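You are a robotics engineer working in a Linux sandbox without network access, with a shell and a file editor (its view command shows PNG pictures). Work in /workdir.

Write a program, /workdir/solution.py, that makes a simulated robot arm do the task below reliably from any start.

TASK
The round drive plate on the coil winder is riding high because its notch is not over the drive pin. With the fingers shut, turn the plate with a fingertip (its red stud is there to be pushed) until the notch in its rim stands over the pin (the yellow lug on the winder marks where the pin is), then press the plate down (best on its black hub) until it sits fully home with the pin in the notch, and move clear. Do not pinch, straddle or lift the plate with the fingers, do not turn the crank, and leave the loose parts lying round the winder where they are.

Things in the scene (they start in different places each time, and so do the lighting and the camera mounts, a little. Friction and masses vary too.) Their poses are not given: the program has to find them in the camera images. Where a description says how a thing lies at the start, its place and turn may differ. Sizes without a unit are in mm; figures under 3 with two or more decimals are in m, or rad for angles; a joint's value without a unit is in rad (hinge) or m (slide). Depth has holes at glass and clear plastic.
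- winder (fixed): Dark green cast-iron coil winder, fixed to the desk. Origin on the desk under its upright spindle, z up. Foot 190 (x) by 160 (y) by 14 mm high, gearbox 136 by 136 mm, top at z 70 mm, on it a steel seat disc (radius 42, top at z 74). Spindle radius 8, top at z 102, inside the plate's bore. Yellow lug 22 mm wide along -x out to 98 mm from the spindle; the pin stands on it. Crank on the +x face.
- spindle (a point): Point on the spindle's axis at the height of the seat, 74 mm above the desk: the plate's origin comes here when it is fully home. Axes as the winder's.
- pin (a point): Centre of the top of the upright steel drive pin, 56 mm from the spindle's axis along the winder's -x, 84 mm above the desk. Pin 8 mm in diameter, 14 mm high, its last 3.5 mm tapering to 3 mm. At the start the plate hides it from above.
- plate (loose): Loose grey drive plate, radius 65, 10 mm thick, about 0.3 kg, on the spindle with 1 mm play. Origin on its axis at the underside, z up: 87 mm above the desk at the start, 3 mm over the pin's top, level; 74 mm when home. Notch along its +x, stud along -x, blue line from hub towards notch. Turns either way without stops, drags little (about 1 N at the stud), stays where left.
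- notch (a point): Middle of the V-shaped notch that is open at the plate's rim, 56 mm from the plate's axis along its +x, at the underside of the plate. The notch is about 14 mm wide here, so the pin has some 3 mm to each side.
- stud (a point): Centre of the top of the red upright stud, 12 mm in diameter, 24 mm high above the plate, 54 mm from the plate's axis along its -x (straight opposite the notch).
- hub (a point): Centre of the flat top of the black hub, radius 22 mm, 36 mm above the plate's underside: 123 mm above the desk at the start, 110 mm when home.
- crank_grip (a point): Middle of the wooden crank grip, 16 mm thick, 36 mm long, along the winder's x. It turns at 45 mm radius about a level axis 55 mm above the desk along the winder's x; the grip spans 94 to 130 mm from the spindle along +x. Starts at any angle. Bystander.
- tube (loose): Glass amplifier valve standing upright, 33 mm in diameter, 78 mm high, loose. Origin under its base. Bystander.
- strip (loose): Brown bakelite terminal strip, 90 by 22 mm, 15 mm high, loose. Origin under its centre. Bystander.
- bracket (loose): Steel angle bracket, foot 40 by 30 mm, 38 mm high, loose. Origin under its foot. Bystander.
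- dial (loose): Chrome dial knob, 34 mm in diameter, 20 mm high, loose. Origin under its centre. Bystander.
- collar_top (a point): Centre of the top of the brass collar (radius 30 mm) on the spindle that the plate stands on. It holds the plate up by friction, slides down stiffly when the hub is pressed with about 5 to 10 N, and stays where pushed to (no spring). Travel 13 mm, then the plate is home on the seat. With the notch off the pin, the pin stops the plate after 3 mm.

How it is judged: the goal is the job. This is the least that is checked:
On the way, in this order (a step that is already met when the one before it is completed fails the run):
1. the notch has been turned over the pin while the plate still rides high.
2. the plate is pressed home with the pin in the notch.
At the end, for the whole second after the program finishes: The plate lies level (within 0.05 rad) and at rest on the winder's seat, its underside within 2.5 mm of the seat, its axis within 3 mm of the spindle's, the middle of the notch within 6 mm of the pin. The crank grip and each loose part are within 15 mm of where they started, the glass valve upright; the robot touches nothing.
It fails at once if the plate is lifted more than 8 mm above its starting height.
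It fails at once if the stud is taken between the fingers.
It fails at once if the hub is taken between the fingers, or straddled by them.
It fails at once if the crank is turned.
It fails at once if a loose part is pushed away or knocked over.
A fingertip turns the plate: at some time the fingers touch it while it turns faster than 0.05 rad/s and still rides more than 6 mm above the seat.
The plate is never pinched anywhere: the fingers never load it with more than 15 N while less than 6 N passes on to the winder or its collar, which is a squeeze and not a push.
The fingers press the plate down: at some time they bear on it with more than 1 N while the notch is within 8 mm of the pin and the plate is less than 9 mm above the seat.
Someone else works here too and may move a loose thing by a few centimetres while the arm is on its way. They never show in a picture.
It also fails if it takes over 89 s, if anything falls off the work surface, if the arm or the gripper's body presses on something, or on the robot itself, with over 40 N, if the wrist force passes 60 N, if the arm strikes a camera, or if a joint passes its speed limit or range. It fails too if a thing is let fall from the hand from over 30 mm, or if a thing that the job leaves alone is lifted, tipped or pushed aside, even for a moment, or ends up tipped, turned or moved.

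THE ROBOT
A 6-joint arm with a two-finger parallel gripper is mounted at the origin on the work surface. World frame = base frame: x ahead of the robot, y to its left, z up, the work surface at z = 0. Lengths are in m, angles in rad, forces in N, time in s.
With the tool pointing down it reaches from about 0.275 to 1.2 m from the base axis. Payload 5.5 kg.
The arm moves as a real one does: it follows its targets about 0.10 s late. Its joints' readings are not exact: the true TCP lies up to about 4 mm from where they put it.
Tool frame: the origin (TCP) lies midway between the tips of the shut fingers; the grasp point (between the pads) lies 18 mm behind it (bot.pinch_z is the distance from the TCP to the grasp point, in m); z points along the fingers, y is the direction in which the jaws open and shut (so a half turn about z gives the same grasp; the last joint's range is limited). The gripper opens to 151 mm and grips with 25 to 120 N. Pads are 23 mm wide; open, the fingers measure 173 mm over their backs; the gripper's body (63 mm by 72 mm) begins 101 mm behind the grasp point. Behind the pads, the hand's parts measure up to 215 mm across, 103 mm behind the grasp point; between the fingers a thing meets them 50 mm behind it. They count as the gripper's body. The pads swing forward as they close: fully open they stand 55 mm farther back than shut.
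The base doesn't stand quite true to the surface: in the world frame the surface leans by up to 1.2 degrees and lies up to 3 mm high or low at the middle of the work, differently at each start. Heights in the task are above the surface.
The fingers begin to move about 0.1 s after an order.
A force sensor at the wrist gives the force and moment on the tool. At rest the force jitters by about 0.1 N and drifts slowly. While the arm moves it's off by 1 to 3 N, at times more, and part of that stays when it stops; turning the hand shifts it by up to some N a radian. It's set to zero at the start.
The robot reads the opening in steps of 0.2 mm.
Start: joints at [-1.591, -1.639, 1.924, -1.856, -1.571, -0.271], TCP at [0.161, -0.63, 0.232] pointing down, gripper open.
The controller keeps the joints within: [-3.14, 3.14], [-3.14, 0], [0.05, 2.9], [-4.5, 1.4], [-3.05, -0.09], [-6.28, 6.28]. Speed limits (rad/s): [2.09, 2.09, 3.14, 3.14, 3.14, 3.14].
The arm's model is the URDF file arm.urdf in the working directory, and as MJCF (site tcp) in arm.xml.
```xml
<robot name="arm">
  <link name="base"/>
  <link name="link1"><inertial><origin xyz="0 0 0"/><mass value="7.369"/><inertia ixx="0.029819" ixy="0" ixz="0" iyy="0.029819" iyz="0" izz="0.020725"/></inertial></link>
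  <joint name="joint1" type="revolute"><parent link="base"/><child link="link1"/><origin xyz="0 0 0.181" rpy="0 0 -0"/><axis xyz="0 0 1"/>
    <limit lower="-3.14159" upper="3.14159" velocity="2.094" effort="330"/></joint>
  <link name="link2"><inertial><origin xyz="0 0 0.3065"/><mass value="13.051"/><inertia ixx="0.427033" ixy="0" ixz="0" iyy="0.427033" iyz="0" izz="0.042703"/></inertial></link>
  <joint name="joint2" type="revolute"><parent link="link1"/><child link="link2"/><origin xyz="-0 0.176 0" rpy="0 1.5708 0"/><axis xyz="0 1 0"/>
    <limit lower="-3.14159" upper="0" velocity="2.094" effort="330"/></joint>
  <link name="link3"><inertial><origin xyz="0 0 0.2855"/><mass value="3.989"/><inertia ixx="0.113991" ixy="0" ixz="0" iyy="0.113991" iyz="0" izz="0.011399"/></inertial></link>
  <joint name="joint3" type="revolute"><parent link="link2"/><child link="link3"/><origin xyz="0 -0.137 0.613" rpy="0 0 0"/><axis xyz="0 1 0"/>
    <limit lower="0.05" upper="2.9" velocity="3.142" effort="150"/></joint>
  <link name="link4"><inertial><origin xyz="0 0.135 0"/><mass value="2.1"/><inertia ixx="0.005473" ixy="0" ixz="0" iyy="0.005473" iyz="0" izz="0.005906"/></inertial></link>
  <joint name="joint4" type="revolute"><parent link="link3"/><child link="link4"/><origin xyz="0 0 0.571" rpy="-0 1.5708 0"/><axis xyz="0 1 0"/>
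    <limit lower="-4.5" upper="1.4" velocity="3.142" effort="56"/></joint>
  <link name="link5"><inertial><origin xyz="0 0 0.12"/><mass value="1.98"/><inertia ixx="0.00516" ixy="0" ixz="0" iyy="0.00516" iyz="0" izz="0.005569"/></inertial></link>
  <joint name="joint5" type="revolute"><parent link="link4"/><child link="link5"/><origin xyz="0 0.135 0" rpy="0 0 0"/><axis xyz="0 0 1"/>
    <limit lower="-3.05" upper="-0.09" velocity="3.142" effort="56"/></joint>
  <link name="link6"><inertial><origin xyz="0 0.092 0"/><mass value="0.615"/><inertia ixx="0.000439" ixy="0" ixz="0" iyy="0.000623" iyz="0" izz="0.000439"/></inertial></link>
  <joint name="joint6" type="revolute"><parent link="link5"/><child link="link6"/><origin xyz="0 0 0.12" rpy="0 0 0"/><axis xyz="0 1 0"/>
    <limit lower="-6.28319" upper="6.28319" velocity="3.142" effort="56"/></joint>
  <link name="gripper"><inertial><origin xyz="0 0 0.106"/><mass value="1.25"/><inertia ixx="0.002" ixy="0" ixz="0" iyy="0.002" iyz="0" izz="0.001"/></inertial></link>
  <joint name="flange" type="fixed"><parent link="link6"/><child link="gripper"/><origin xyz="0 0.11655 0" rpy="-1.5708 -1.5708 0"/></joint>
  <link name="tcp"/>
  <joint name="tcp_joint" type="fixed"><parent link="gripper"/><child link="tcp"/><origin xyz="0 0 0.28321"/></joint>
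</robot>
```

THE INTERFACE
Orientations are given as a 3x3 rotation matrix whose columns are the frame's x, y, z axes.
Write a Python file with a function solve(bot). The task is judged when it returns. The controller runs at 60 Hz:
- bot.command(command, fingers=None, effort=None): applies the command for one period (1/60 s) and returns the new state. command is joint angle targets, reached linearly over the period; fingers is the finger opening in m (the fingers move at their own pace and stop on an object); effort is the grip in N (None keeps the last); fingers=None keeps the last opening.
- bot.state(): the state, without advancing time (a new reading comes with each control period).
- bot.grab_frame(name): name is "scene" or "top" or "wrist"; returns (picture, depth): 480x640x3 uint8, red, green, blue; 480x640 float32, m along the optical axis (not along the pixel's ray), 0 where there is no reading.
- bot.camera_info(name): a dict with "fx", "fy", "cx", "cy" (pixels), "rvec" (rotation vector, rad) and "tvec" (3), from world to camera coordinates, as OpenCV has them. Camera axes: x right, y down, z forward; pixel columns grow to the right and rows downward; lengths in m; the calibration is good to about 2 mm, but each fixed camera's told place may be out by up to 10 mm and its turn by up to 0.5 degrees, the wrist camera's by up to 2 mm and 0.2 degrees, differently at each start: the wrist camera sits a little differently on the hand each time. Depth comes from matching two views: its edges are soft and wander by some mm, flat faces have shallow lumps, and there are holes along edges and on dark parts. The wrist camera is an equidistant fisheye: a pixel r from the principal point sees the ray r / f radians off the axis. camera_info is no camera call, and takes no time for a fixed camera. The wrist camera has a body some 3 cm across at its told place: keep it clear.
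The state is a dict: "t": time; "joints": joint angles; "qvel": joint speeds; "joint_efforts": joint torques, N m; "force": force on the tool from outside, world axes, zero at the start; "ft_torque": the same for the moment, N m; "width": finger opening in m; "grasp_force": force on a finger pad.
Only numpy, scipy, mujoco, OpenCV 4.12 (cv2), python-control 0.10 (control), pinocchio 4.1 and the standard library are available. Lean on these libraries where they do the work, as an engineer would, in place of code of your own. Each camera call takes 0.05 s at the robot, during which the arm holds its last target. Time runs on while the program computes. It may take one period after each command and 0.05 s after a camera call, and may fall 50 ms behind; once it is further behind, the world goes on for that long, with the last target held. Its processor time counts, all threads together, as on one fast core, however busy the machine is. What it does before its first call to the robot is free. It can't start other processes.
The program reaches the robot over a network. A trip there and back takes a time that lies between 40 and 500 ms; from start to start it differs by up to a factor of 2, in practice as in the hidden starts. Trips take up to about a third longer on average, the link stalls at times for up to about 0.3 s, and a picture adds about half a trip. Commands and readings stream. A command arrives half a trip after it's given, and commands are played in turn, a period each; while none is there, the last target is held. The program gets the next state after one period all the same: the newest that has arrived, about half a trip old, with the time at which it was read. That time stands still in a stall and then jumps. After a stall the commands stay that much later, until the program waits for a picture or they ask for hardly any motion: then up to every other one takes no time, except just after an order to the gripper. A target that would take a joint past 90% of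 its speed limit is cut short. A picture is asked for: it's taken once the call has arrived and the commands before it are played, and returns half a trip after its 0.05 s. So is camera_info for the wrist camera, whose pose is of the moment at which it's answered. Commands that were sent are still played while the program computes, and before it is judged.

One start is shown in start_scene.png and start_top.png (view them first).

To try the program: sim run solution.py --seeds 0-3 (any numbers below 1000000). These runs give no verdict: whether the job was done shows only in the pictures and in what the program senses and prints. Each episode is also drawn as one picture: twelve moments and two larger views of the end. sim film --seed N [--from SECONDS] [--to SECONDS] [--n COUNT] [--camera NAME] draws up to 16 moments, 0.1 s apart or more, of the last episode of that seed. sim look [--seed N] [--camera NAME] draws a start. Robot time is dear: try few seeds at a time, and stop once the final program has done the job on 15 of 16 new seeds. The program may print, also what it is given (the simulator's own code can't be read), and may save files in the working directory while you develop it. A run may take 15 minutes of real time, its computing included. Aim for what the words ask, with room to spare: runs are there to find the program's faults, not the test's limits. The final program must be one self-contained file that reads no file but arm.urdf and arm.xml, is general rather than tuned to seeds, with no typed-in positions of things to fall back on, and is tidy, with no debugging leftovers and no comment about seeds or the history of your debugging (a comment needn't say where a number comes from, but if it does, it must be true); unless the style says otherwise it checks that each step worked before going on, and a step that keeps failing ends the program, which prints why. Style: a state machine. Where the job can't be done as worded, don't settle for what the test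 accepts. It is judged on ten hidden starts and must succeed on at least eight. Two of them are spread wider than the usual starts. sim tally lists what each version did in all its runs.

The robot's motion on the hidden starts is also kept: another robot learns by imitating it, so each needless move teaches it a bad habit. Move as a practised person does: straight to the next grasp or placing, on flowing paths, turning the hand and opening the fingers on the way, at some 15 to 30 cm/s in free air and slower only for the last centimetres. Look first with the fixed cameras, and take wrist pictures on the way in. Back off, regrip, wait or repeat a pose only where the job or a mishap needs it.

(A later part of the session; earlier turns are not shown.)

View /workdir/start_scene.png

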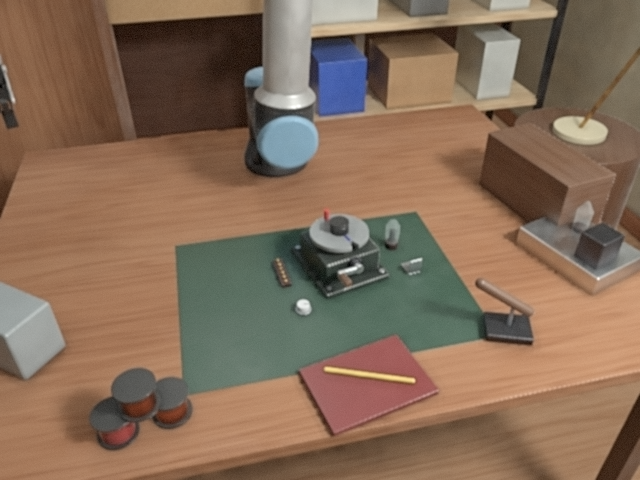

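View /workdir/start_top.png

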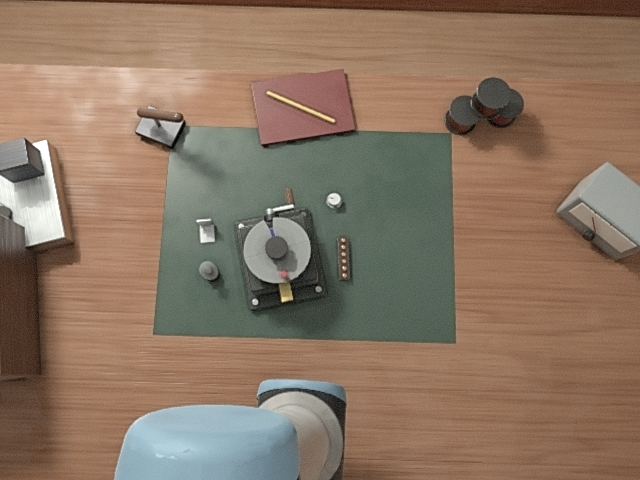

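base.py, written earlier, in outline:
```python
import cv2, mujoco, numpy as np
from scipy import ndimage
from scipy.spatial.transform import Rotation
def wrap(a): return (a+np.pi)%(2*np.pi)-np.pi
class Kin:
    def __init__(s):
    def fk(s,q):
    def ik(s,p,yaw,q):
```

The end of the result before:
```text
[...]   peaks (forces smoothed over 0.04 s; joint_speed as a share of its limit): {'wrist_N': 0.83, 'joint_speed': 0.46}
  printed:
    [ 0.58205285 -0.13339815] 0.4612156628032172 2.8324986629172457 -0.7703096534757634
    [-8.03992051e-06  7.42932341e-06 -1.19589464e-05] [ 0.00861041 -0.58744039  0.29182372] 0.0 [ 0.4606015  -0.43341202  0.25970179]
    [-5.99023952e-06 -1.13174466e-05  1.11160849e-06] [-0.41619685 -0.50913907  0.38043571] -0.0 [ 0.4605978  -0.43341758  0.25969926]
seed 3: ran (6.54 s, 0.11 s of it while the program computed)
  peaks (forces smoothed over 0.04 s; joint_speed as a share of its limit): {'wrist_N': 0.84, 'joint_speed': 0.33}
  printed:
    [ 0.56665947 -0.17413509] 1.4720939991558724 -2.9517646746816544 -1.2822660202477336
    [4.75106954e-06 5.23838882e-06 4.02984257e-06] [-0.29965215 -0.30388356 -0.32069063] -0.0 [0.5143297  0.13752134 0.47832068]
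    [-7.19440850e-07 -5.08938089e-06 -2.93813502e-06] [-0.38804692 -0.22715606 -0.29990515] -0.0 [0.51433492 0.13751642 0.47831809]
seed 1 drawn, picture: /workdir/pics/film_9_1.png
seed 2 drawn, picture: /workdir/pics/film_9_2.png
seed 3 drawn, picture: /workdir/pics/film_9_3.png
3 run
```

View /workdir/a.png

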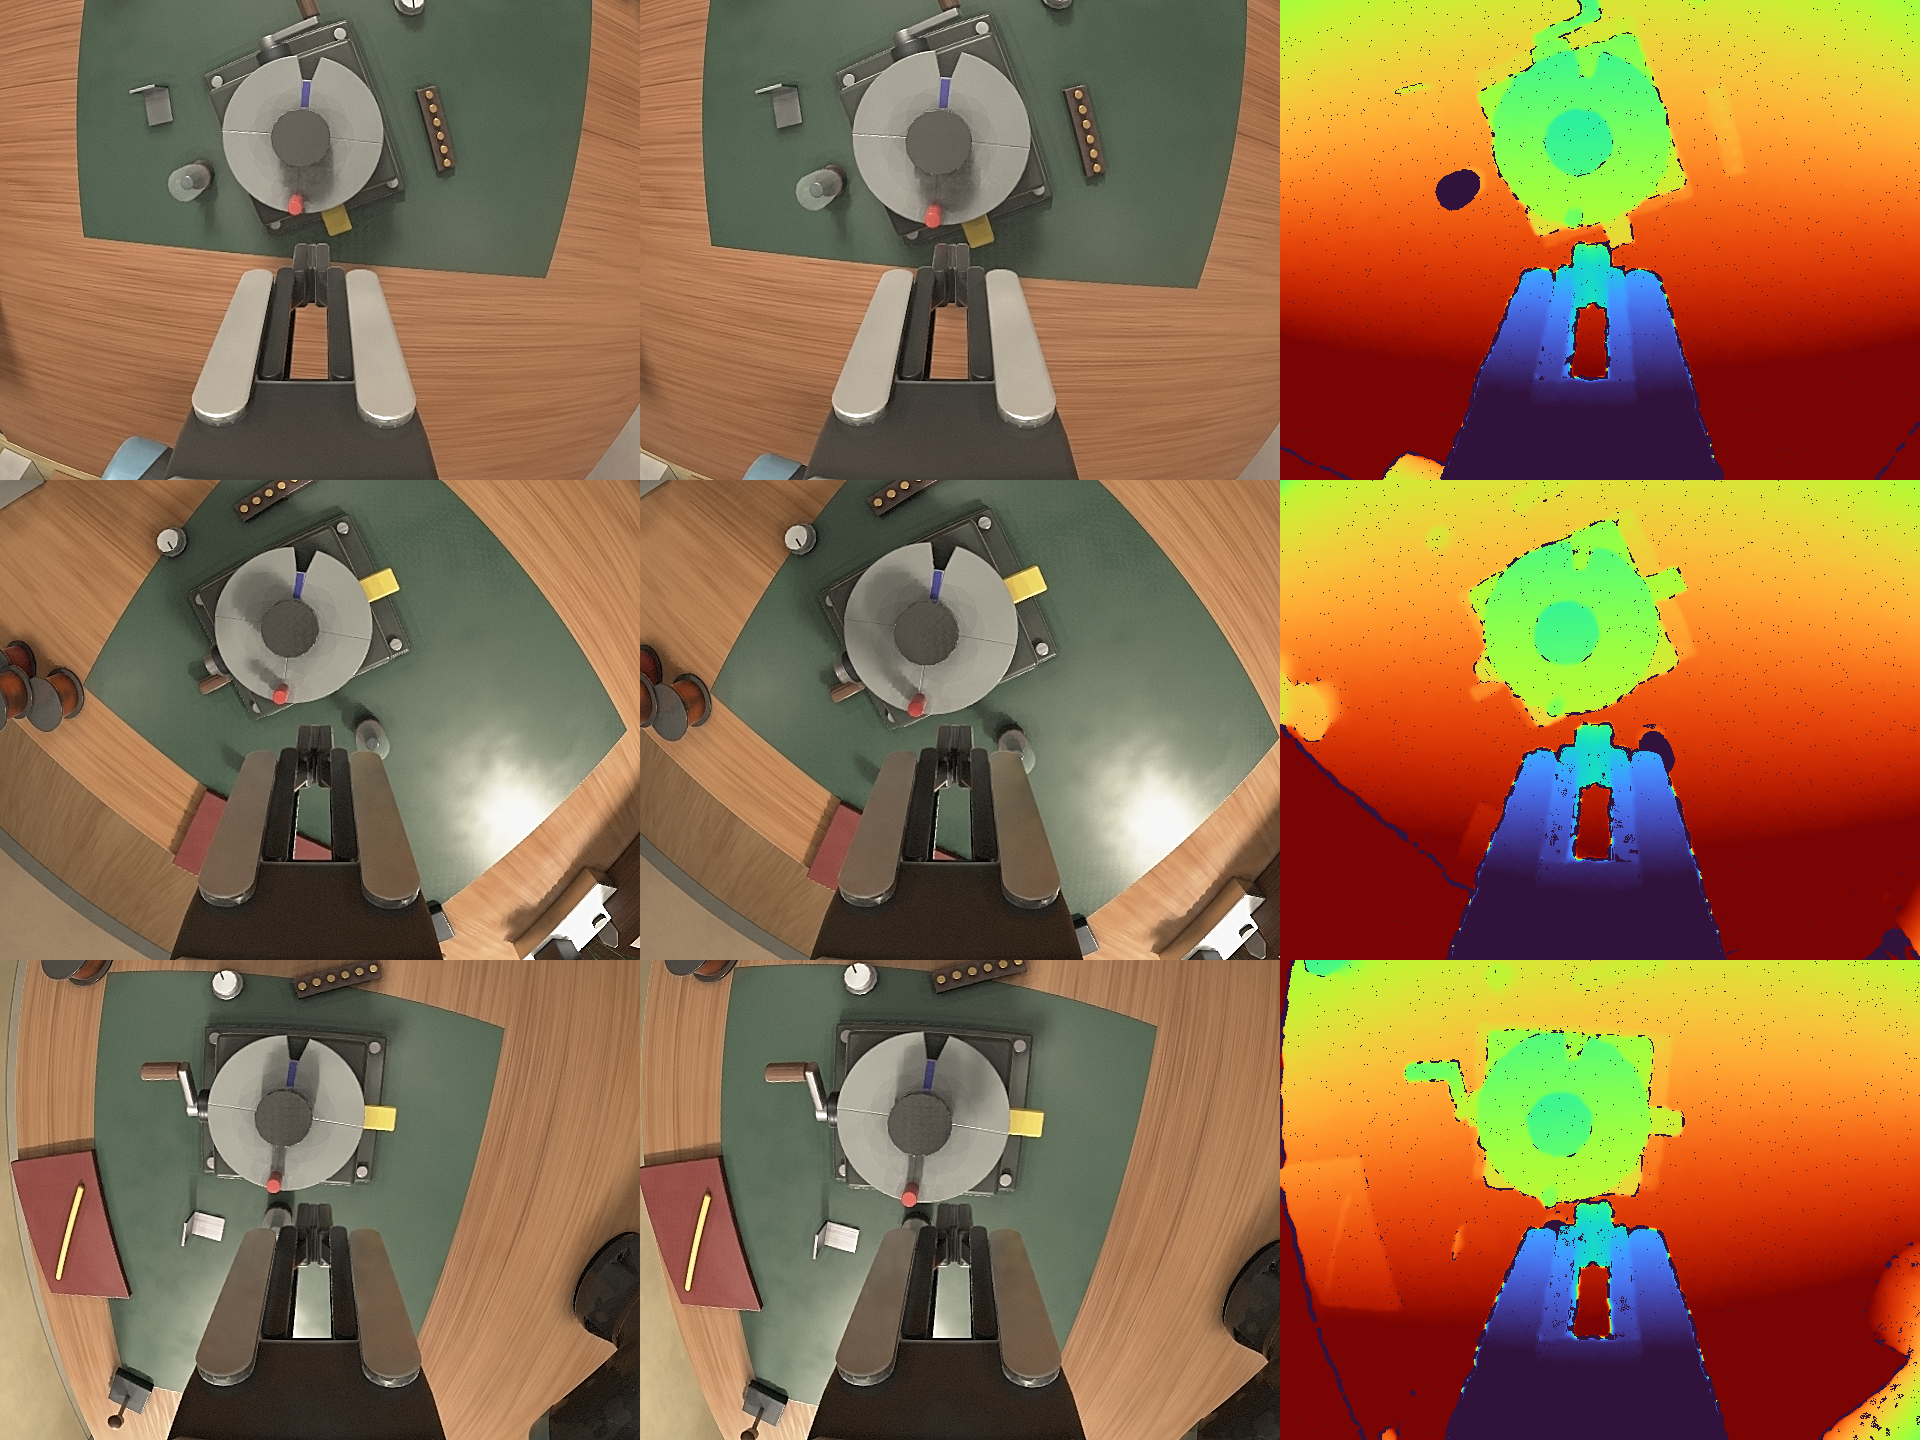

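```bash
cd /workdir; cat > v1.py <<'E'
from base import *
import pickle,glob
np.set_printoptions(precision=4,suppress=True,linewidth=160)
K=Kin();r=[]
for f in sorted(glob.glob('data/p1*')):
  d=pickle.load(open(f,'rb'))
  ctr,_,_=coarse(*d['top'])
  for k in 'abc':
    im,dep,c,s=d[k];v,u=np.mgrid[:480,:640];x=(u-c['cx'])/c['fx'];y=(v-c['cy'])/c['fy'];th=np.hypot(x,y);g=np.tan(th)/th
    R=cv2.Rodrigues(c['rvec'])[0];P=(np.stack([x*g*dep,y*g*dep,dep],-1)-c['tvec'])@R
    rr=np.linalg.norm(P[...,:2]-ctr,axis=-1)
    m=(dep>0)&(abs(P[...,2])<.012)&(rr>.14)&(rr<.28)
    A=np.c_[P[m][:,:2]-ctr,np.ones(m.sum())];co=np.linalg.lstsq(A,P[m][:,2],rcond=None)[0]
    h=P[...,2]-(P[...,:2]-ctr)@co[:2]-co[2]
    fl=im.astype(float);ye=ndimage.binary_erosion((fl[...,1]>1.3*fl[...,2])&(fl[...,0]>fl[...,1])&(fl[...,0]<1.25*fl[...,1])&(rr<.11)&(dep>0),iterations=3)
    print(f,k,co,np.std(h[m]),'plate',np.median(h[(rr>.035)&(rr<.05)&(dep>0)]),'hub',np.median(h[(rr<.012)&(dep>0)]),'lug',np.median(h[ye]))
    p,Rt=K.fk(s['joints']);T=(P-p)@Rt*1000
    if k=='a':
      for z in range(2,-45,-4):
        mm=(dep>0)&(abs(T[...,2]-z)<2)&(abs(T[...,0])<30)&(abs(T[...,1])<60)
        if mm.sum()>5:print('  ',z,mm.sum(),np.percentile(T[mm][:,1],[1,99]),np.percentile(T[mm][:,0],[10,50,90]))
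  r.append(cv2.resize((255*(im[225:315,270:360,::-1]/255)**.6).astype('u1'),None,fx=7,fy=7,interpolation=cv2.INTER_CUBIC))
  for X in ([11.5,11,0],[11.5,-11,0],[11.5,0,0],[11.5,11,-20],[11.5,-11,-20]):
    w=R@(p+Rt@np.array(X)/1000)+c['tvec'];n=np.hypot(*w[:2]);uv=w[:2]/n*np.arctan2(n,w[2])*c['fx']+[c['cx'],c['cy']]
    cv2.circle(r[-1],tuple(((uv-[270,225]+.5)*7).astype(int).tolist()),3,(0,0,255),-1)
cv2.imwrite('a.png',np.hstack(r))
E
python3 v1.py
```

View /workdir/a.png

View /workdir/pics/film_9_2.png

```text
data/p1_142729.pkl a [-0.0086 -0.002   0.003 ] 0.001213186522554524 plate 0.31170062637962687 hub 0.12170272029504849 lug 0.06926258331360169
   2 21 [-45.7616   7.2473] [-0.1108  6.3476  7.6165]
   -2 23 [-14.5311   7.8022] [3.7101 7.9274 8.8554]
   -6 44 [-37.9589   9.5277] [4.3645 8.8763 9.6868]
   -10 71 [-21.4273   7.9139] [ 7.7245  9.4104 10.4635]
   -14 81 [-21.5405  11.5869] [ 6.0711  9.4222 10.5986]
   -18 103 [-38.215   25.4022] [-0.1658  9.4326 10.5508]
   -22 93 [-26.7081  25.3101] [ 3.8171  9.606  10.5598]
   -26 103 [-44.7327  33.151 ] [ 2.1851  9.6071 10.6895]
   -30 109 [-20.6366   8.4654] [-14.1798   9.8753  10.8021]
   -34 233 [-32.1016  25.9344] [-10.2258   7.7627  10.6877]
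   -38 389 [-19.7917  15.1185] [-8.3405  4.7989 10.6802]
   -42 537 [-23.8103  20.3872] [-6.4751  5.1488 10.5199]
data/p1_142729.pkl b [-0.0085 -0.0022  0.003 ] 0.0012338471418896523 plate 0.31162409608551606 hub 0.12169556380497676 lug 0.06909722233288126
data/p1_142729.pkl c [-0.0084 -0.002   0.003 ] 0.0012174068933807642 plate 0.279841734005125 hub 0.12202693248723077 lug 0.06937955354205057
data/p1_289511.pkl a [ 0.0108  0.0132 -0.0015] 0.0016393122311298145 plate 0.31497284635825973 hub 0.1224223562641769 lug 0.2866216641614005
   2 25 [-21.3657  40.1235] [-8.3503  6.4705  7.31  ]
   -2 29 [-38.6101  20.5704] [-10.8538   3.9796   8.665 ]
   -6 48 [-19.267   15.5307] [3.8188 8.9257 9.6608]
   -10 80 [-21.9499  16.4778] [5.7009 9.4131 9.9107]
   -14 99 [-31.2902   9.9678] [1.2704 9.4002 9.8761]
   -18 113 [-41.9433  23.8198] [-3.1614  9.11    9.8541]
   -22 106 [-34.3926  17.6263] [-1.3274  9.1244  9.825 ]
   -26 108 [-22.3737  22.893 ] [-1.8302  9.039  10.0962]
   -30 125 [-18.7164  20.6863] [-0.7052  9.0839 10.3591]
   -34 312 [-19.2904  18.7342] [-10.5045   4.4588   9.8501]
   -38 425 [-35.3584  16.5318] [-8.4564  4.1439  9.6821]
   -42 452 [-34.6764  19.1103] [-8.398   2.9295 10.1961]
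data/p1_289511.pkl b [ 0.0105  0.0132 -0.0015] 0.0016444645786404337 plate 0.31509228601531625 hub 0.1224172384306342 lug 0.2867943244992257
data/p1_289511.pkl c [ 0.0109  0.0134 -0.0014] 0.0015311173087275837 plate 0.28297964939408055 hub 0.12236177703008908 lug 0.07180305053135011
data/p1_530538.pkl a [0.0294 0.0045 0.0003] 0.0015379551093343484 plate 0.3168392044205499 hub 0.12218285645274814 lug 0.06932675246406089
   2 17 [-12.7926  15.6421] [-3.7941  7.3349  8.8414]
   -2 22 [-43.5271  19.3314] [ 6.63    8.9916 10.0016]
   -6 45 [-14.1823  37.328 ] [-3.327  10.0732 11.151 ]
   -10 73 [-11.6379  19.3378] [ 6.3471 10.6111 11.3504]
   -14 82 [-11.9121  16.8959] [ 5.1603 10.8596 11.4285]
   -18 98 [-12.2777  26.1515] [ 0.3157 10.8449 11.6761]
   -22 107 [-10.5856  32.3067] [ 4.5971 10.6398 11.5411]
   -26 90 [-41.0318  34.5759] [ 2.0677 10.7323 11.7744]
   -30 105 [-41.6   34.72] [-15.0693  11.0276  11.716 ]
   -34 151 [-11.0417  35.1312] [-10.9916  11.0909  11.7853]
   -38 437 [-12.1222  17.5673] [-7.5045  4.9798 11.2861]
   -42 522 [-17.7585  16.2113] [-7.3464  5.5892 11.7885]
data/p1_530538.pkl b [0.0293 0.0046 0.0003] 0.0015433630590067143 plate 0.31704582818385896 hub 0.12223948412611914 lug 0.0693457643281959
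data/p1_530538.pkl c [0.0296 0.0047 0.0003] 0.0014947563812401348 plate 0.2849738047157405 hub 0.12208652149606679 lug 0.06995926982532921
```

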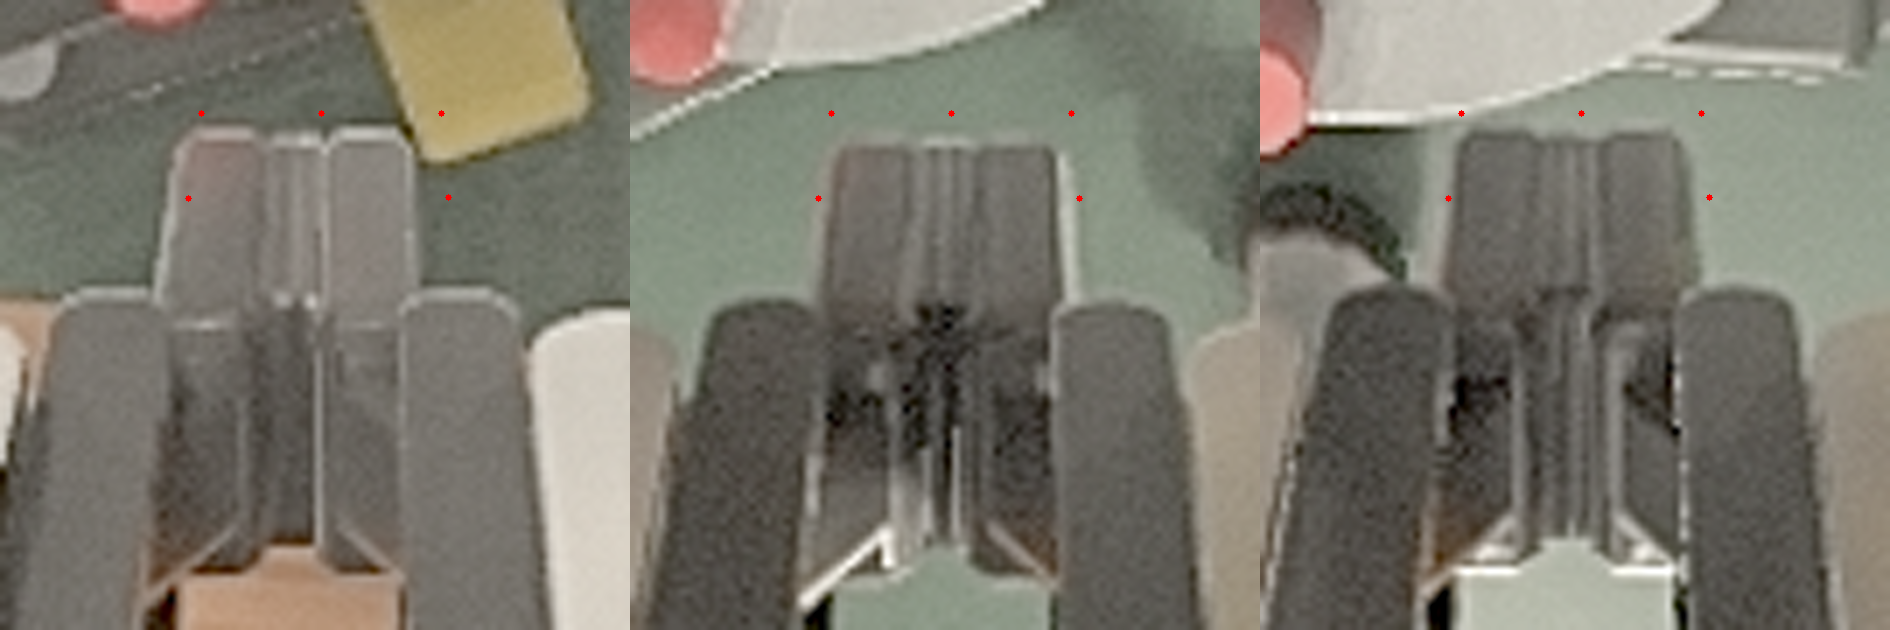

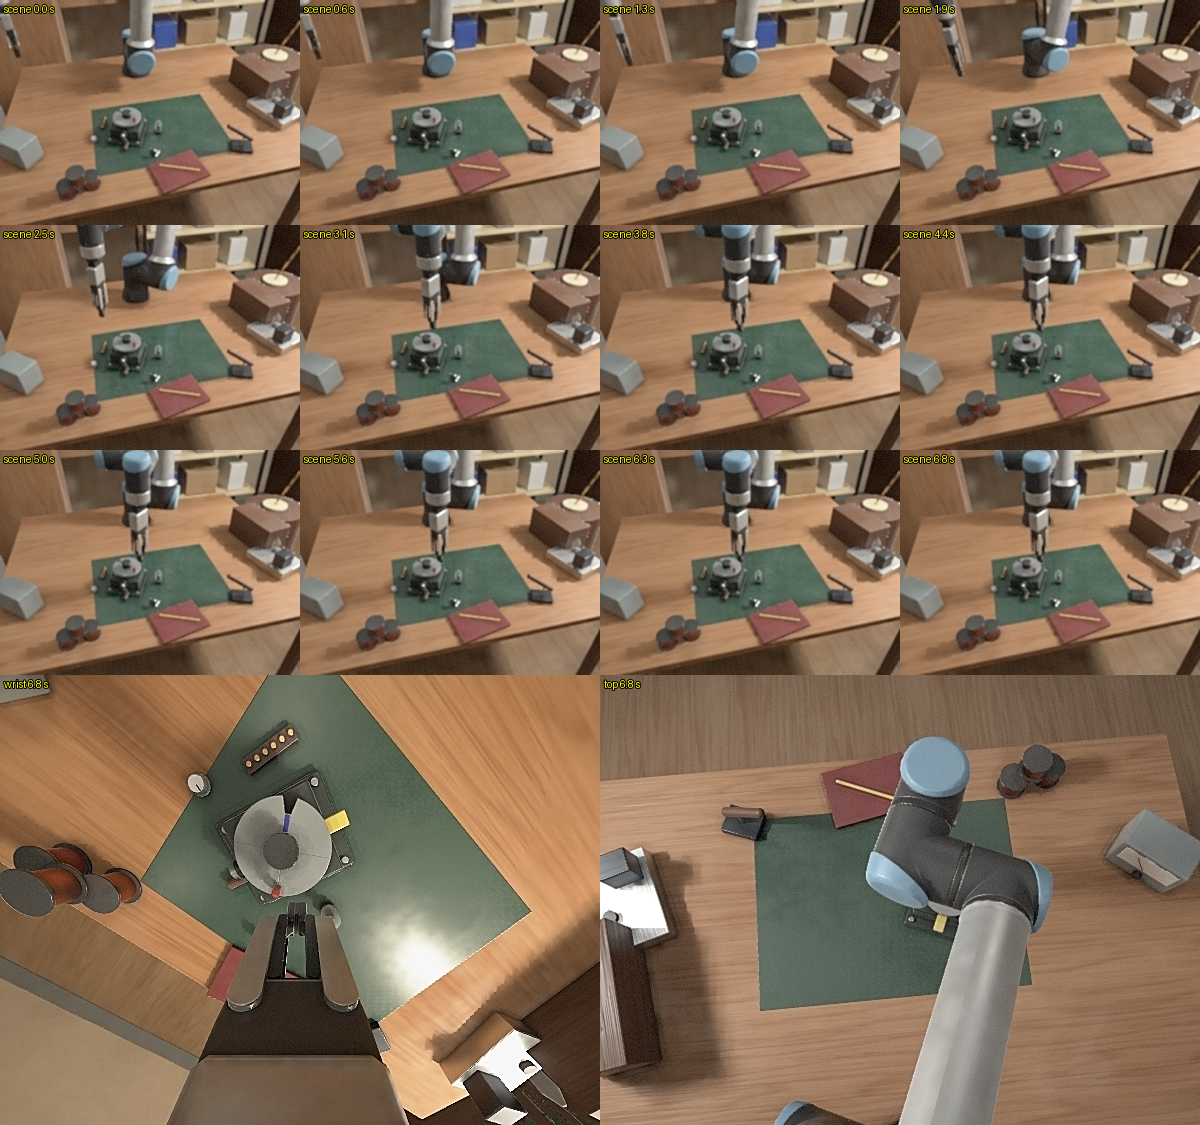

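```bash
cd /workdir; cat > solution.py <<'E'
"""Turn the winder's drive plate until its notch is over the pin, then press it home.

The back of the shut fingers pushes the stud round. The hand turns with the plate and keeps
its camera side towards the spindle, so the wrist camera always looks down on the notch.

    SURVEY -> APPROACH -> ENGAGE -> TURN -> PRESS -> WITHDRAW -> DONE
"""
from collections import Counter
from dataclasses import dataclass, replace
from enum import Enum, auto

import cv2
import mujoco
import numpy as np
from scipy import ndimage, optimize
from scipy.spatial.transform import Rotation

PERIOD = 1 / 60
UP = np.array([0.0, 0.0, 1.0])

# Winder and plate (m). Heights are above the desk, rises above the plate's top face.
PLATE_RADIUS = 0.065
PLATE_HIGH = 0.097
PLATE_HOME = 0.084
PLATE_PLAY = 0.001
HUB_RADIUS = 0.022
HUB_RISE = 0.026
STUD_ORBIT = 0.054
STUD_RADIUS = 0.006
STUD_RISE = 0.024
PIN_ORBIT = 0.056
LUG_HEIGHT = 0.070

# Shut fingertips (m from the TCP): their backs along tool y, their camera side along tool x.
FINGER_BACK = 0.011
FINGER_SIDE = 0.010
GRIP = 40.0

# Where the fingertip travels (m).
LOOK_RISE = 0.065
CROSS_RISE = 0.038
PUSH_RISE = 0.010
CLEAR_RISE = 0.120
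ENTRY_GAP = 0.008

# Speeds (m/s, rad/s).
TRAVEL_SPEED = 0.28
NEAR_SPEED = 0.15
ENTRY_SPEED = 0.07
PRESS_SPEED = 0.014
SEATING_SPEED = 0.002
YAW_SPEED = 1.5
TURN_SPEED = 1.2

# What counts as done or as a mishap (m, N).
NOTCH_TOLERANCE = 0.0016
HEIGHT_TOLERANCE = 0.004
TOUCH_FORCE = 2.5
SEATED_FORCE = 18.0
BUMP_FORCE = 15.0
MAX_VISITS = 5


class StepFailed(Exception):
    """A step did not have the effect it should have."""


def wrap(angle):
    return (angle + np.pi) % (2 * np.pi) - np.pi


# ---------------------------------------------------------------- perception

class View:
    """A colour and depth picture, with the camera's axes and origin in some frame."""

    def __init__(self, frame, info, axes, origin, fisheye):
        self.picture, self.depth = frame
        self.focal = np.array([info["fx"], info["fy"]])
        self.principal = np.array([info["cx"], info["cy"]])
        self.axes, self.origin, self.fisheye = axes, origin, fisheye

    def cloud(self, stride=2):
        """The points that have a depth reading."""
        depth = self.depth[::stride, ::stride]
        rows, cols = np.nonzero(depth)
        slope = (np.c_[cols, rows] * stride - self.principal) / self.focal
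        if self.fisheye:
            angle = np.maximum(np.hypot(*slope.T), 1e-9)
            slope *= (np.tan(angle) / angle)[:, None]
        local = np.c_[slope, np.ones(len(slope))] * depth[rows, cols, None]
        return local @ self.axes.T + self.origin

    def colours(self, points):
        """The colours seen at a two-dimensional grid of points."""
        local = (points - self.origin) @ self.axes
        slope = local[..., :2] / local[..., 2:]
        if self.fisheye:
            tangent = np.maximum(np.linalg.norm(slope, axis=-1, keepdims=True), 1e-9)
            slope *= np.arctan(tangent) / tangent
        pixels = (slope * self.focal + self.principal).astype(np.float32)
        return cv2.remap(self.picture.astype(np.float32), pixels, None, cv2.INTER_LINEAR)


@dataclass
class Plate:
    """The plate as last seen. Bearings are about the spindle, in the desk's axes."""

    centre: np.ndarray
    axes: np.ndarray
    height: float
    notch: float = 0.0
    pin: float = 0.0

    def point(self, radius=0.0, bearing=0.0, rise=0.0):
        """World points from cylinder coordinates about the middle of the top face."""
        local = np.broadcast_arrays(radius * np.cos(bearing), radius * np.sin(bearing), rise)
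        return self.centre + np.stack(local, axis=-1) @ self.axes.T

    @property
    def turn_left(self):
        return wrap(self.pin - self.notch)

    @property
    def miss(self):
        return abs(self.turn_left) * PIN_ORBIT


def camera_pose(info):
    axes = Rotation.from_rotvec(np.ravel(info["rvec"])).as_matrix().T
    return axes, -axes @ np.ravel(info["tvec"])


def find_desk(view, cloud):
    """Axes and origin of the desk plane round the spot that the camera looks at."""
    sight = view.axes[:, 2]
    spot = view.origin - sight * view.origin[2] / sight[2]
    near = cloud[::5] - spot
    near = near[(np.hypot(near[:, 0], near[:, 1]) < 0.3) & (np.abs(near[:, 2]) < 0.04)]
    if len(near) < 200:
        raise StepFailed("the desk is not in view")
    design = np.c_[near[:, :2], np.ones(len(near))]
    fit = np.array([0.0, 0.0, np.median(near[:, 2])])
    for band in (0.015, 0.007, 0.004):
        flat = np.abs(design @ fit - near[:, 2]) < band
        fit = np.linalg.lstsq(design[flat], near[flat, 2], rcond=None)[0]
    return Rotation.from_rotvec([fit[1], -fit[0], 0.0]).as_matrix(), spot + fit[2] * UP


def find_disc(view):
    """Rough place of the plate from depth: a hub on a disc, with low ground round it."""
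    cell, cells = 0.004, 300
    cloud = view.cloud()
    axes, origin = find_desk(view, cloud)
    points = (cloud - origin) @ axes
    points = points[np.abs(points[:, :2]).max(axis=1) < (cells // 2 - 1) * cell]
    index = np.rint(points[:, :2] / cell).astype(int) + cells // 2
    height = points[:, 2]
    on_face = (height > PLATE_HOME - 0.007) & (height < PLATE_HIGH + 0.007)
    on_hub = (height > PLATE_HIGH + 0.007) & (height < PLATE_HIGH + HUB_RISE + 0.01)
    distance = np.hypot(*np.mgrid[-32:33, -32:33]) * cell
    score = np.ones((cells, cells), np.float32)
    for chosen, inner, outer in ((on_hub, 0.0, HUB_RADIUS), (on_face, HUB_RADIUS, PLATE_RADIUS),
                                 (height < LUG_HEIGHT + 0.005, PLATE_RADIUS, 0.125)):
        layer = np.zeros_like(score)
        layer[tuple(index[chosen].T)] = 1.0
        ring = ((distance >= inner) & (distance < outer)).astype(np.float32)
        score *= cv2.filter2D(layer, -1, ring / ring.sum())
    if score.max() < 0.08:
        raise StepFailed("the plate is not in view")
    middle = (np.array(np.unravel_index(score.argmax(), score.shape)) - cells // 2) * cell
    radius = np.hypot(*(points[:, :2] - middle).T)
    top = np.median(height[on_face & (radius > HUB_RADIUS + 0.008) & (radius < PLATE_RADIUS - 0.008)])
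    return Plate(origin + axes @ np.r_[middle, top], axes, top)


def centre_on_rim(view, plate, reach):
    """Move the plate's centre to that of the circular edge within reach of its rim."""
    bearings = np.linspace(-np.pi, np.pi, 120, endpoint=False)
    radii = PLATE_RADIUS + np.arange(-reach, reach, 0.0002)
    colours = view.colours(plate.point(radii, bearings[:, None]))
    change = ndimage.gaussian_filter1d(colours, 3, axis=1, order=1, mode="nearest")
    found = radii[np.abs(change).sum(axis=2).argmax(axis=1)]
    rim = found[:, None] * np.c_[np.cos(bearings), np.sin(bearings)]
    fit = optimize.least_squares(lambda circle: np.hypot(*(rim - circle[:2]).T) - circle[2],
                                 [0.0, 0.0, PLATE_RADIUS], loss="cauchy", f_scale=0.0005)
    if np.mean(np.abs(fit.fun) < 0.0015) < 0.4 or abs(fit.x[2] - PLATE_RADIUS) > 0.004:
        raise StepFailed("the plate's rim cannot be made out")
    return replace(plate, centre=plate.centre + plate.axes[:, :2] @ fit.x[:2])


def blueness(red, green, blue):
    return blue - np.maximum(red, green)


def redness(red, green, blue):
    return red - green - 2 * np.abs(green - blue)


def yellowness(red, green, blue):
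    return green - blue - 0.6 * np.abs(red - green)


def mark_bearing(view, plate, tint, inner, outer, rise):
    """Bearing of the middle of a coloured mark in a ring about the spindle, or None."""
    bearings = np.linspace(-np.pi, np.pi, 1080, endpoint=False)
    colours = view.colours(plate.point(np.linspace(inner, outer, 14), bearings[:, None], rise))
    strength = (tint(*np.moveaxis(colours, 2, 0)) / (colours.sum(axis=2) + 30)).mean(axis=1)
    strength -= np.median(strength)
    smooth = ndimage.uniform_filter1d(strength, 15, mode="wrap")
    if smooth.max() < 0.04:
        return None
    peak = bearings[smooth.argmax()]
    offsets = wrap(bearings - peak)
    weights = np.clip(strength / smooth.max() - 0.3, 0.0, 0.3) * (np.abs(offsets) < 0.3)
    return peak + np.average(offsets, weights=weights)


def find_plate(view, known_pin=None):
    """Place of the plate and bearings of its notch and of the pin."""
    plate = find_disc(view)
    for reach in (0.009, 0.004):
        plate = centre_on_rim(view, plate, reach)
    notch = mark_bearing(view, plate, blueness, 0.032, 0.043, 0.0)
    if notch is None:
        stud = mark_bearing(view, plate, redness, STUD_ORBIT - 0.003, STUD_ORBIT + 0.003, STUD_RISE)
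        if stud is None:
            raise StepFailed("neither the blue line nor the stud can be seen")
        notch = stud + np.pi
    pin = mark_bearing(view, plate, yellowness, 0.079, 0.094, LUG_HEIGHT - plate.height)
    if pin is None and known_pin is None:
        raise StepFailed("the yellow lug cannot be seen")
    return replace(plate, notch=notch, pin=known_pin if pin is None else pin)


def fingertip_offset(view):
    """How far from their true place the shut fingertips appear in a view in the tool frame."""
    cloud = view.cloud()
    side = cloud[(np.abs(cloud - [FINGER_SIDE, 0.0, -0.02]) < [0.005, 0.007, 0.01]).all(axis=1)]
    if len(side) < 8:
        return np.zeros(3)
    x = np.median(side[:, 0])
    shifts = np.linspace(-0.004, 0.004, 81)
    match = np.ones_like(shifts)
    for back in (-FINGER_BACK, FINGER_BACK):
        grid = np.broadcast_arrays(x, back + shifts, np.linspace(-0.026, -0.006, 20)[:, None])
        colours = view.colours(np.stack(grid, axis=-1)).mean(axis=0)
        change = ndimage.gaussian_filter1d(colours, 6, axis=0, order=1, mode="nearest")
        match *= np.abs(change).sum(axis=1)
    return np.array([x - FINGER_SIDE, shifts[match.argmax()], 0.0])


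# -------------------------------------------------------------------- motion

class Arm:
    """Moves the shut fingers, pointing down, through poses (x, y, z, yaw).

    Set points pass through a short moving average, so successive moves flow into each other.
    """

    BLEND = np.hanning(21)[1:-1] / np.hanning(21).sum()

    def __init__(self, bot):
        self.model = mujoco.MjModel.from_xml_path("arm.xml")
        self.data = mujoco.MjData(self.model)
        self.tcp = self.data.site("tcp")
        self.bot = bot
        self.joints = np.array(bot.state()["joints"])
        axes, position = self.tool()
        self.restart_from(np.r_[position, np.arctan2(axes[1, 0], axes[0, 0])])

    @property
    def goal(self):
        return self.set_points[-1]

    def restart_from(self, pose):
        self.set_points = np.tile(pose, (len(self.BLEND), 1))

    def forward(self, joints):
        self.data.qpos[:] = joints
        mujoco.mj_kinematics(self.model, self.data)
        return self.tcp.xmat.reshape(3, 3).copy(), self.tcp.xpos.copy()

    def inverse(self, pose):
        cos, sin = np.cos(pose[3]), np.sin(pose[3])
        wanted = np.array([[cos, sin, 0.0], [sin, -cos, 0.0], [0.0, 0.0, -1.0]])
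        joints, jacobian = self.joints.copy(), np.zeros((6, 6))
        for _ in range(3):
            axes, position = self.forward(joints)
            mujoco.mj_comPos(self.model, self.data)
            mujoco.mj_jacSite(self.model, self.data, jacobian[:3], jacobian[3:], self.tcp.id)
            error = np.r_[pose[:3] - position, Rotation.from_matrix(wanted @ axes.T).as_rotvec()]
            joints += np.linalg.solve(jacobian, error)
        low, high = self.model.jnt_range.T
        if np.linalg.norm(error) > 1e-4 or np.any(joints < low) or np.any(joints > high):
            raise StepFailed("the pose is out of reach")
        return joints

    def tool(self):
        """Axes and position of the tool by the newest joint readings."""
        return self.forward(self.bot.state()["joints"])

    def force(self):
        return np.array(self.bot.state()["force"])

    def step(self, pose):
        self.set_points = np.vstack([self.set_points[1:], pose])
        self.joints = self.inverse(self.BLEND @ self.set_points)
        self.bot.command(self.joints, fingers=0.0, effort=GRIP)

    def halt(self):
        """Drop the motion that has not been sent yet."""
        self.restart_from(self.BLEND @ self.set_points)

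    def follow(self, poses, guarded=True):
        for pose in poses:
            self.step(pose)
            if guarded and np.linalg.norm(self.force()) > BUMP_FORCE:
                raise StepFailed("the fingers ran into something")

    def move(self, position, speed, yaw=None, guarded=True):
        """Head straight for a position, turning the hand on the way."""
        change = np.r_[position - self.goal[:3], 0.0 if yaw is None else wrap(yaw - self.goal[3])]
        duration = max(np.linalg.norm(change[:3]) / speed, abs(change[3]) / YAW_SPEED)
        self.follow(np.linspace(self.goal, self.goal + change, int(duration / PERIOD) + 2)[1:], guarded)

    def finish(self):
        """Let the motion run out."""
        self.follow([self.goal] * (len(self.BLEND) + 4))


# ------------------------------------------------------------- state machine

class State(Enum):
    SURVEY = auto()
    APPROACH = auto()
    ENGAGE = auto()
    TURN = auto()
    PRESS = auto()
    WITHDRAW = auto()
    RECOVER = auto()
    DONE = auto()


class Job:
    """Each state is a method that acts, checks the outcome and returns the next state."""

    def __init__(self, bot):
        self.bot = bot
        self.arm = Arm(bot)
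        self.plate = None
        self.sense = 0.0
        self.felt_seat = False
        self.trouble = ""
        self.wrist_info = bot.camera_info("wrist")
        tool_axes, tool_position = self.arm.tool()
        axes, origin = camera_pose(self.wrist_info)
        self.mount_axes = tool_axes.T @ axes
        self.mount_origin = tool_axes.T @ (origin - tool_position)
        self.mount_error = None

    def run(self):
        state, visits = State.SURVEY, Counter()
        while state is not State.DONE:
            visits[state] += 1
            if visits[state] > MAX_VISITS:
                print(f"Gave up at {state.name}: {self.trouble}.")
                if self.plate is not None:
                    self.lift(CLEAR_RISE)
                return
            try:
                state = getattr(self, state.name.lower())()
            except StepFailed as failure:
                self.arm.halt()
                self.report(str(failure))
                state = State.SURVEY if self.plate is None else State.RECOVER
        print(f"The plate is home: its top is {self.plate.height * 1000:.1f} mm above the desk, "
              f"its notch {self.plate.miss * 1000:.1f} mm from the pin.")

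    def survey(self):
        info = self.bot.camera_info("top")
        self.plate = find_plate(View(self.bot.grab_frame("top"), info, *camera_pose(info), False))
        return State.APPROACH

    def approach(self):
        self.choose_sense()
        position, yaw = self.behind_stud(self.plate.notch, ENTRY_GAP, LOOK_RISE)
        self.arm.move(position, TRAVEL_SPEED, yaw)
        self.look()
        return self.next_from_above()

    def engage(self):
        self.choose_sense()
        for rise, speed in ((CROSS_RISE, NEAR_SPEED), (PUSH_RISE, ENTRY_SPEED)):
            position, yaw = self.behind_stud(self.plate.notch, ENTRY_GAP, rise)
            self.arm.move(position, speed, yaw)
        return State.TURN

    def turn(self):
        position, yaw = self.behind_stud(self.plate.notch, 0.0, PUSH_RISE)
        if np.linalg.norm(position - self.arm.goal[:3]) > 0.75 * ENTRY_GAP:
            position, yaw = self.behind_stud(self.plate.notch, -PLATE_PLAY, PUSH_RISE)
            self.arm.move(position, ENTRY_SPEED / 2, yaw)
        self.sweep(self.sense * (self.sense * self.plate.turn_left % (2 * np.pi)))
        self.look()
        if self.plate.miss < NOTCH_TOLERANCE:
            return State.PRESS
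        self.report(f"the notch is still {self.plate.miss * 1000:.1f} mm from the pin")
        position, _ = self.behind_stud(self.plate.notch, 0.0, PUSH_RISE)
        at_stud = np.linalg.norm(position - self.arm.goal[:3]) < 0.75 * ENTRY_GAP
        if at_stud and self.sense * self.plate.turn_left > 0:
            return State.TURN
        self.leave_stud()
        return State.ENGAGE

    def press(self):
        self.leave_stud()
        self.arm.move(self.plate.point(rise=CROSS_RISE), NEAR_SPEED)
        self.arm.move(self.plate.point(rise=HUB_RISE + 0.005), ENTRY_SPEED)
        travel = self.plate.height - PLATE_HOME
        sunk = self.push_down(travel)
        self.felt_seat = sunk > travel - HEIGHT_TOLERANCE
        if not self.felt_seat:
            raise StepFailed(f"the plate stuck after {sunk * 1000:.1f} mm")
        return State.WITHDRAW

    def withdraw(self):
        self.lift(CLEAR_RISE)
        self.look()
        if self.plate.height > PLATE_HOME + HEIGHT_TOLERANCE:
            self.felt_seat = False
            self.report("the plate still rides high")
            return self.next_from_above()
        return State.DONE

    def recover(self):
        if self.felt_seat:
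            return State.WITHDRAW
        self.lift(LOOK_RISE)
        self.look()
        return self.next_from_above()

    def next_from_above(self):
        return State.PRESS if self.plate.miss < NOTCH_TOLERANCE else State.ENGAGE

    def report(self, trouble):
        self.trouble = trouble
        print(f"At {self.bot.state()['t']:.1f} s: {trouble}.")

    def look(self):
        """Come to rest and measure the plate with the wrist camera."""
        self.arm.finish()
        frame = self.bot.grab_frame("wrist")
        if self.bot.state()["width"] > 0.002:
            raise StepFailed("the fingers are not shut")
        if self.mount_error is None:
            self.mount_error = fingertip_offset(
                View(frame, self.wrist_info, self.mount_axes, self.mount_origin, True))
        axes, position = self.arm.tool()
        origin = position + axes @ (self.mount_origin - self.mount_error)
        view = View(frame, self.wrist_info, axes @ self.mount_axes, origin, True)
        self.plate = find_plate(view, self.plate.pin)

    def choose_sense(self):
        """Take the shorter way round; near a half turn, keep to the way already chosen."""
        if self.sense == 0.0 or abs(self.plate.turn_left) < 0.9 * np.pi:
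            self.sense = np.copysign(1.0, self.plate.turn_left)

    def behind_stud(self, notch, gap, rise):
        """Position and yaw at which the back of a finger faces the stud across a gap."""
        bearing = notch + np.pi - self.sense * gap / STUD_ORBIT
        behind = self.sense * (STUD_RADIUS + FINGER_BACK)
        position = self.plate.point(np.hypot(STUD_ORBIT, behind),
                                    bearing - np.arctan2(behind, STUD_ORBIT), rise)
        return position, bearing + np.pi

    def sweep(self, angle):
        """Carry the hand round the spindle."""
        start = self.arm.goal
        angles = np.linspace(0.0, angle, int(abs(angle) / TURN_SPEED / PERIOD) + 2)[1:]
        turns = Rotation.from_rotvec(np.outer(angles, self.plate.axes[:, 2]))
        positions = self.plate.centre + turns.apply(start[:3] - self.plate.centre)
        self.arm.follow(np.c_[positions, start[3] + angles])

    def leave_stud(self):
        """If the fingertip is down beside the stud, ease off it and rise above the hub."""
        if self.arm.goal[2] < self.plate.point(rise=HUB_RISE)[2]:
            position, _ = self.behind_stud(self.plate.notch, ENTRY_GAP / 2, CROSS_RISE)
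            self.arm.move(position, NEAR_SPEED)

    def lift(self, rise):
        climb = max(self.plate.point(rise=rise)[2] - self.arm.goal[2], 0.0)
        self.arm.move(self.arm.goal[:3] + climb * UP, NEAR_SPEED, guarded=False)
        self.arm.follow([self.arm.goal] * len(Arm.BLEND), guarded=False)

    def push_down(self, travel):
        """Press on the hub until it stands firm, and return how far it sank.

        The readings come late, so near the seat the set point keeps only a little ahead of them.
        """
        axis = self.plate.axes[:, 2]
        hub_level = self.plate.point(rise=HUB_RISE)[2]
        free_forces, touch_level = [self.arm.force()[2]], None
        for _ in range(int(10.0 / PERIOD)):
            level = self.arm.tool()[1][2]
            if level > hub_level + 0.004:
                free_forces.append(self.arm.force()[2])
            load = self.arm.force()[2] - np.median(free_forces[-8:])
            if load < TOUCH_FORCE and level > hub_level - 0.004:
                touch_level = None
            elif touch_level is None:
                touch_level = level
            if load > SEATED_FORCE:
                self.arm.halt()
                return touch_level - level
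            seat_level = (hub_level if touch_level is None else touch_level) - travel
            if self.arm.goal[2] > seat_level + 0.001:
                speed = PRESS_SPEED
            elif self.arm.goal[2] > min(level, seat_level + 0.001) - 0.0015:
                speed = SEATING_SPEED
            else:
                speed = 0.0
            if self.arm.goal[2] < seat_level - 0.008:
                break
            self.arm.step(self.arm.goal - np.r_[axis, 0.0] * speed * PERIOD)
        raise StepFailed("the plate did not come to a firm stop")


def solve(bot):
    Job(bot).run()
E
cat > off.py <<'E'
from solution import *
import pickle,glob,time
np.set_printoptions(precision=4,suppress=True,linewidth=160)
from base import Kin
K=Kin()
def show(t,fr,c,fe):
    t0=time.process_time();p=find_plate(View(fr,c,*camera_pose(c),fe));print(t,p.centre,'h %.4f n %.4f p %.4f turn %.4f'%(p.height,p.notch,p.pin,p.turn_left),p.axes[:2,2],'%.3f s'%(time.process_time()-t0))
for f in sorted(glob.glob('data/p[01]*')):
    d=pickle.load(open(f,'rb'));show(f,d['top'][:2],d['top'][2],False)
    if 'a' in d:
        for k in 'abc':
            show('   '+k,d[k][:2],d[k][2],True)
            p,R=K.fk(d[k][3]['joints']);A,o=camera_pose(d[k][2]);print('      ',1000*fingertip_offset(View(d[k][:2],d[k][2],R.T@A,R.T@(o-p),True)),R.T@(o-p))
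E
OMP_NUM_THREADS=1 python3 off.py
cat > rec.txt <<'E'

import pickle
_solve=solve
class Rec:
    def __init__(s,b): s.b=b; s.log=[]; s.frames=[]; s.info={}
    def state(s): return s.b.state()
    def camera_info(s,n): s.info[n]=s.b.camera_info(n); return s.info[n]
    def grab_frame(s,n):
        f=s.b.grab_frame(n); s.frames.append((n,f,s.b.state(),len(s.log))); return f
    def command(s,q,**k):
        st=s.b.command(q,**k); s.log.append(np.r_[st['t'],q,st['joints'],st['force'],st['width']]); return st
_look=Job.look
def look(s):
    _look(s); p=s.plate
    print('look t=%.2f'%s.bot.state()['t'],(p.centre*1000).round(1),'h %.1f left %.2f mm pin %.4f'%(p.height*1e3,p.turn_left*s.sense*56,p.pin),'sense',s.sense,(s.mount_error*1e3).round(2),'lag',((s.arm.tool()[1]-s.arm.goal[:3])*1e3).round(2))
Job.look=look
_pd=Job.push_down
def pd(s,*a):
    r=_pd(s,*a); print('sunk',r,a); return r
Job.push_down=pd
def solve(bot):
    r=Rec(bot)
    try: _solve(r)
    finally:
        k=int(abs(r.info['top']['tvec'][0])*1e7); print('key',k)
        pickle.dump((r.log,r.frames,r.info),open(f'data/r_{k}.pkl','wb'))
E
```

```text
data/p0_127928.pkl [ 0.535  -0.0384  0.1066] h 0.0957 n 0.6364 p 2.6482 turn 2.0118 [ 0.0011 -0.012 ] 0.046 s
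data/p0_142729.pkl [0.4914 0.0398 0.1011] h 0.0960 n 0.0086 p -2.6953 turn -2.7039 [ 0.0186 -0.0056] 0.038 s
data/p0_289511.pkl [ 0.58   -0.1417  0.1048] h 0.0963 n -2.5701 p 2.7292 turn -0.9838 [-0.0084 -0.0121] 0.039 s
data/p0_319330.pkl [0.565  0.0004 0.0906] h 0.0953 n -2.4484 p 2.9572 turn -0.8776 [-0.003  -0.0184] 0.039 s
data/p0_516808.pkl [0.5215 0.0495 0.0948] h 0.0945 n -2.0117 p 2.7184 turn -1.5530 [0.0126 0.0026] 0.039 s
data/p0_530538.pkl [ 0.572  -0.1815  0.1026] h 0.0947 n -1.5744 p -3.0366 turn -1.4622 [-0.0219  0.0017] 0.039 s
data/p1_142729.pkl [0.4914 0.0398 0.1011] h 0.0960 n 0.0086 p -2.6953 turn -2.7039 [ 0.0186 -0.0056] 0.040 s
   a [0.5002 0.0287 0.0991] h 0.0964 n -0.0013 p -2.7000 turn -2.6987 [0.0085 0.0017] 0.045 s
       [-0.3815 -2.4     0.    ] [ 0.0966  0.0029 -0.2224]
   b [0.5001 0.0284 0.0992] h 0.0964 n -0.0019 p -2.7019 turn -2.7000 [0.0085 0.0017] 0.043 s
       [-0.4129 -2.4     0.    ] [ 0.0966  0.0029 -0.2224]
   c [0.4999 0.0284 0.0992] h 0.0964 n -0.0026 p -2.7003 turn -2.6978 [0.0084 0.0018] 0.041 s
       [-0.509 -2.4    0.   ] [ 0.0966  0.0029 -0.2224]
data/p1_289511.pkl [ 0.58   -0.1417  0.1048] h 0.0963 n -2.5701 p 2.7292 turn -0.9838 [-0.0084 -0.0121] 0.040 s
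   a [ 0.5769 -0.1415  0.0949] h 0.0966 n -2.5944 p 2.7223 turn -0.9665 [-0.0107 -0.0136] 0.042 s
       [-0.6384  0.2     0.    ] [ 0.0966  0.0029 -0.2224]
   b [ 0.5768 -0.1418  0.0949] h 0.0967 n -2.5943 p 2.7229 turn -0.9660 [-0.0105 -0.0137] 0.042 s
       [-0.613  0.2    0.   ] [ 0.0966  0.0029 -0.2224]
   c [ 0.5766 -0.1418  0.095 ] h 0.0966 n -2.5938 p 2.7240 turn -0.9654 [-0.0107 -0.0137] 0.041 s
       [-0.8313  0.2     0.    ] [ 0.0966  0.0029 -0.2224]
data/p1_530538.pkl [ 0.572  -0.1815  0.1026] h 0.0947 n -1.5744 p -3.0366 turn -1.4622 [-0.0219  0.0017] 0.041 s
   a [ 0.5755 -0.1753  0.0968] h 0.0963 n -1.5921 p -3.0649 turn -1.4729 [-0.0299 -0.0045] 0.043 s
       [ 0.9989 -1.8     0.    ] [ 0.0966  0.0029 -0.2224]
   b [ 0.5753 -0.1755  0.0968] h 0.0963 n -1.5921 p -3.0656 turn -1.4734 [-0.03   -0.0046] 0.044 s
       [ 0.9551 -1.9     0.    ] [ 0.0966  0.0029 -0.2224]
   c [ 0.5751 -0.1755  0.0967] h 0.0962 n -1.5927 p -3.0657 turn -1.4730 [-0.0302 -0.0045] 0.042 s
       [ 0.8137 -1.8     0.    ] [ 0.0966  0.0029 -0.2224]
```

```bash
cd /workdir; sed -i 's/^PLATE_PLAY = 0.001/PLATE_PLAY = 0.0/' solution.py; cat solution.py rec.txt > dev.py; sim run dev.py --seeds 1-2
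```

```text
seed 1: ran (14.17 s, 0.05 s of it while the program computed)
  peaks (forces smoothed over 0.04 s; joint_speed as a share of its limit): {'wrist_N': 26.65, 'joint_speed': 0.43}
  printed:
    look t=3.48 [500.7  26.6  99.1] h 96.3 left 150.35 mm pin -2.6853 sense -1.0 [-0.23 -2.3   0.  ] lag [0.01 0.02 0.01]
    look t=7.21 [502.7  27.5  98.8] h 96.4 left 2.09 mm pin -2.7189 sense -1.0 [-0.23 -2.3   0.  ] lag [-0.02  0.01 -0.03]
    At 7.2 s: the notch is still 2.1 mm from the pin.
    look t=7.85 [502.8  27.4  98.8] h 96.4 left 0.03 mm pin -2.7164 sense -1.0 [-0.23 -2.3   0.  ] lag [-0.01  0.03 -0.  ]
    sunk 0.013047521889180291 (np.float64(0.012384973576429703),)
    look t=12.82 [504.5  26.9  86.1] h 83.5 left -0.05 mm pin -2.7141 sense -1.0 [-0.23 -2.3   0.  ] lag [ 0.01 -0.02  0.01]
    The plate is home: its top is 83.5 mm above the desk, its notch 0.0 mm from the pin.
    key 142729
seed 2: ran (13.02 s, 0.05 s of it while the program computed)
  peaks (forces smoothed over 0.04 s; joint_speed as a share of its limit): {'wrist_N': 21.34, 'joint_speed': 0.35}
  printed:
    look t=3.50 [ 576.7 -142.1   95. ] h 96.7 left 53.92 mm pin 2.7248 sense -1.0 [-0.67  0.2   0.  ] lag [-0.02  0.05 -0.06]
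    look t=5.89 [ 575.2 -144.9   95. ] h 96.7 left 4.15 mm pin 2.7089 sense -1.0 [-0.67  0.2   0.  ] lag [0.05 0.02 0.01]
    At 5.9 s: the notch is still 4.2 mm from the pin.
    look t=6.58 [ 575.1 -145.    94.9] h 96.6 left -0.02 mm pin 2.7104 sense -1.0 [-0.67  0.2   0.  ] lag [ 0.02  0.02 -0.  ]
    sunk 0.013193375651176453 (np.float64(0.012635621947407291),)
    look t=11.66 [ 577.1 -146.1   81.9] h 83.6 left -0.01 mm pin 2.7113 sense -1.0 [-0.67  0.2   0.  ] lag [ 0.02 -0.    0.02]
    The plate is home: its top is 83.6 mm above the desk, its notch 0.0 mm from the pin.
    key 289511
seed 1 drawn, picture: /workdir/pics/film_11_1.png
seed 2 drawn, picture: /workdir/pics/film_11_2.png
2 run
```

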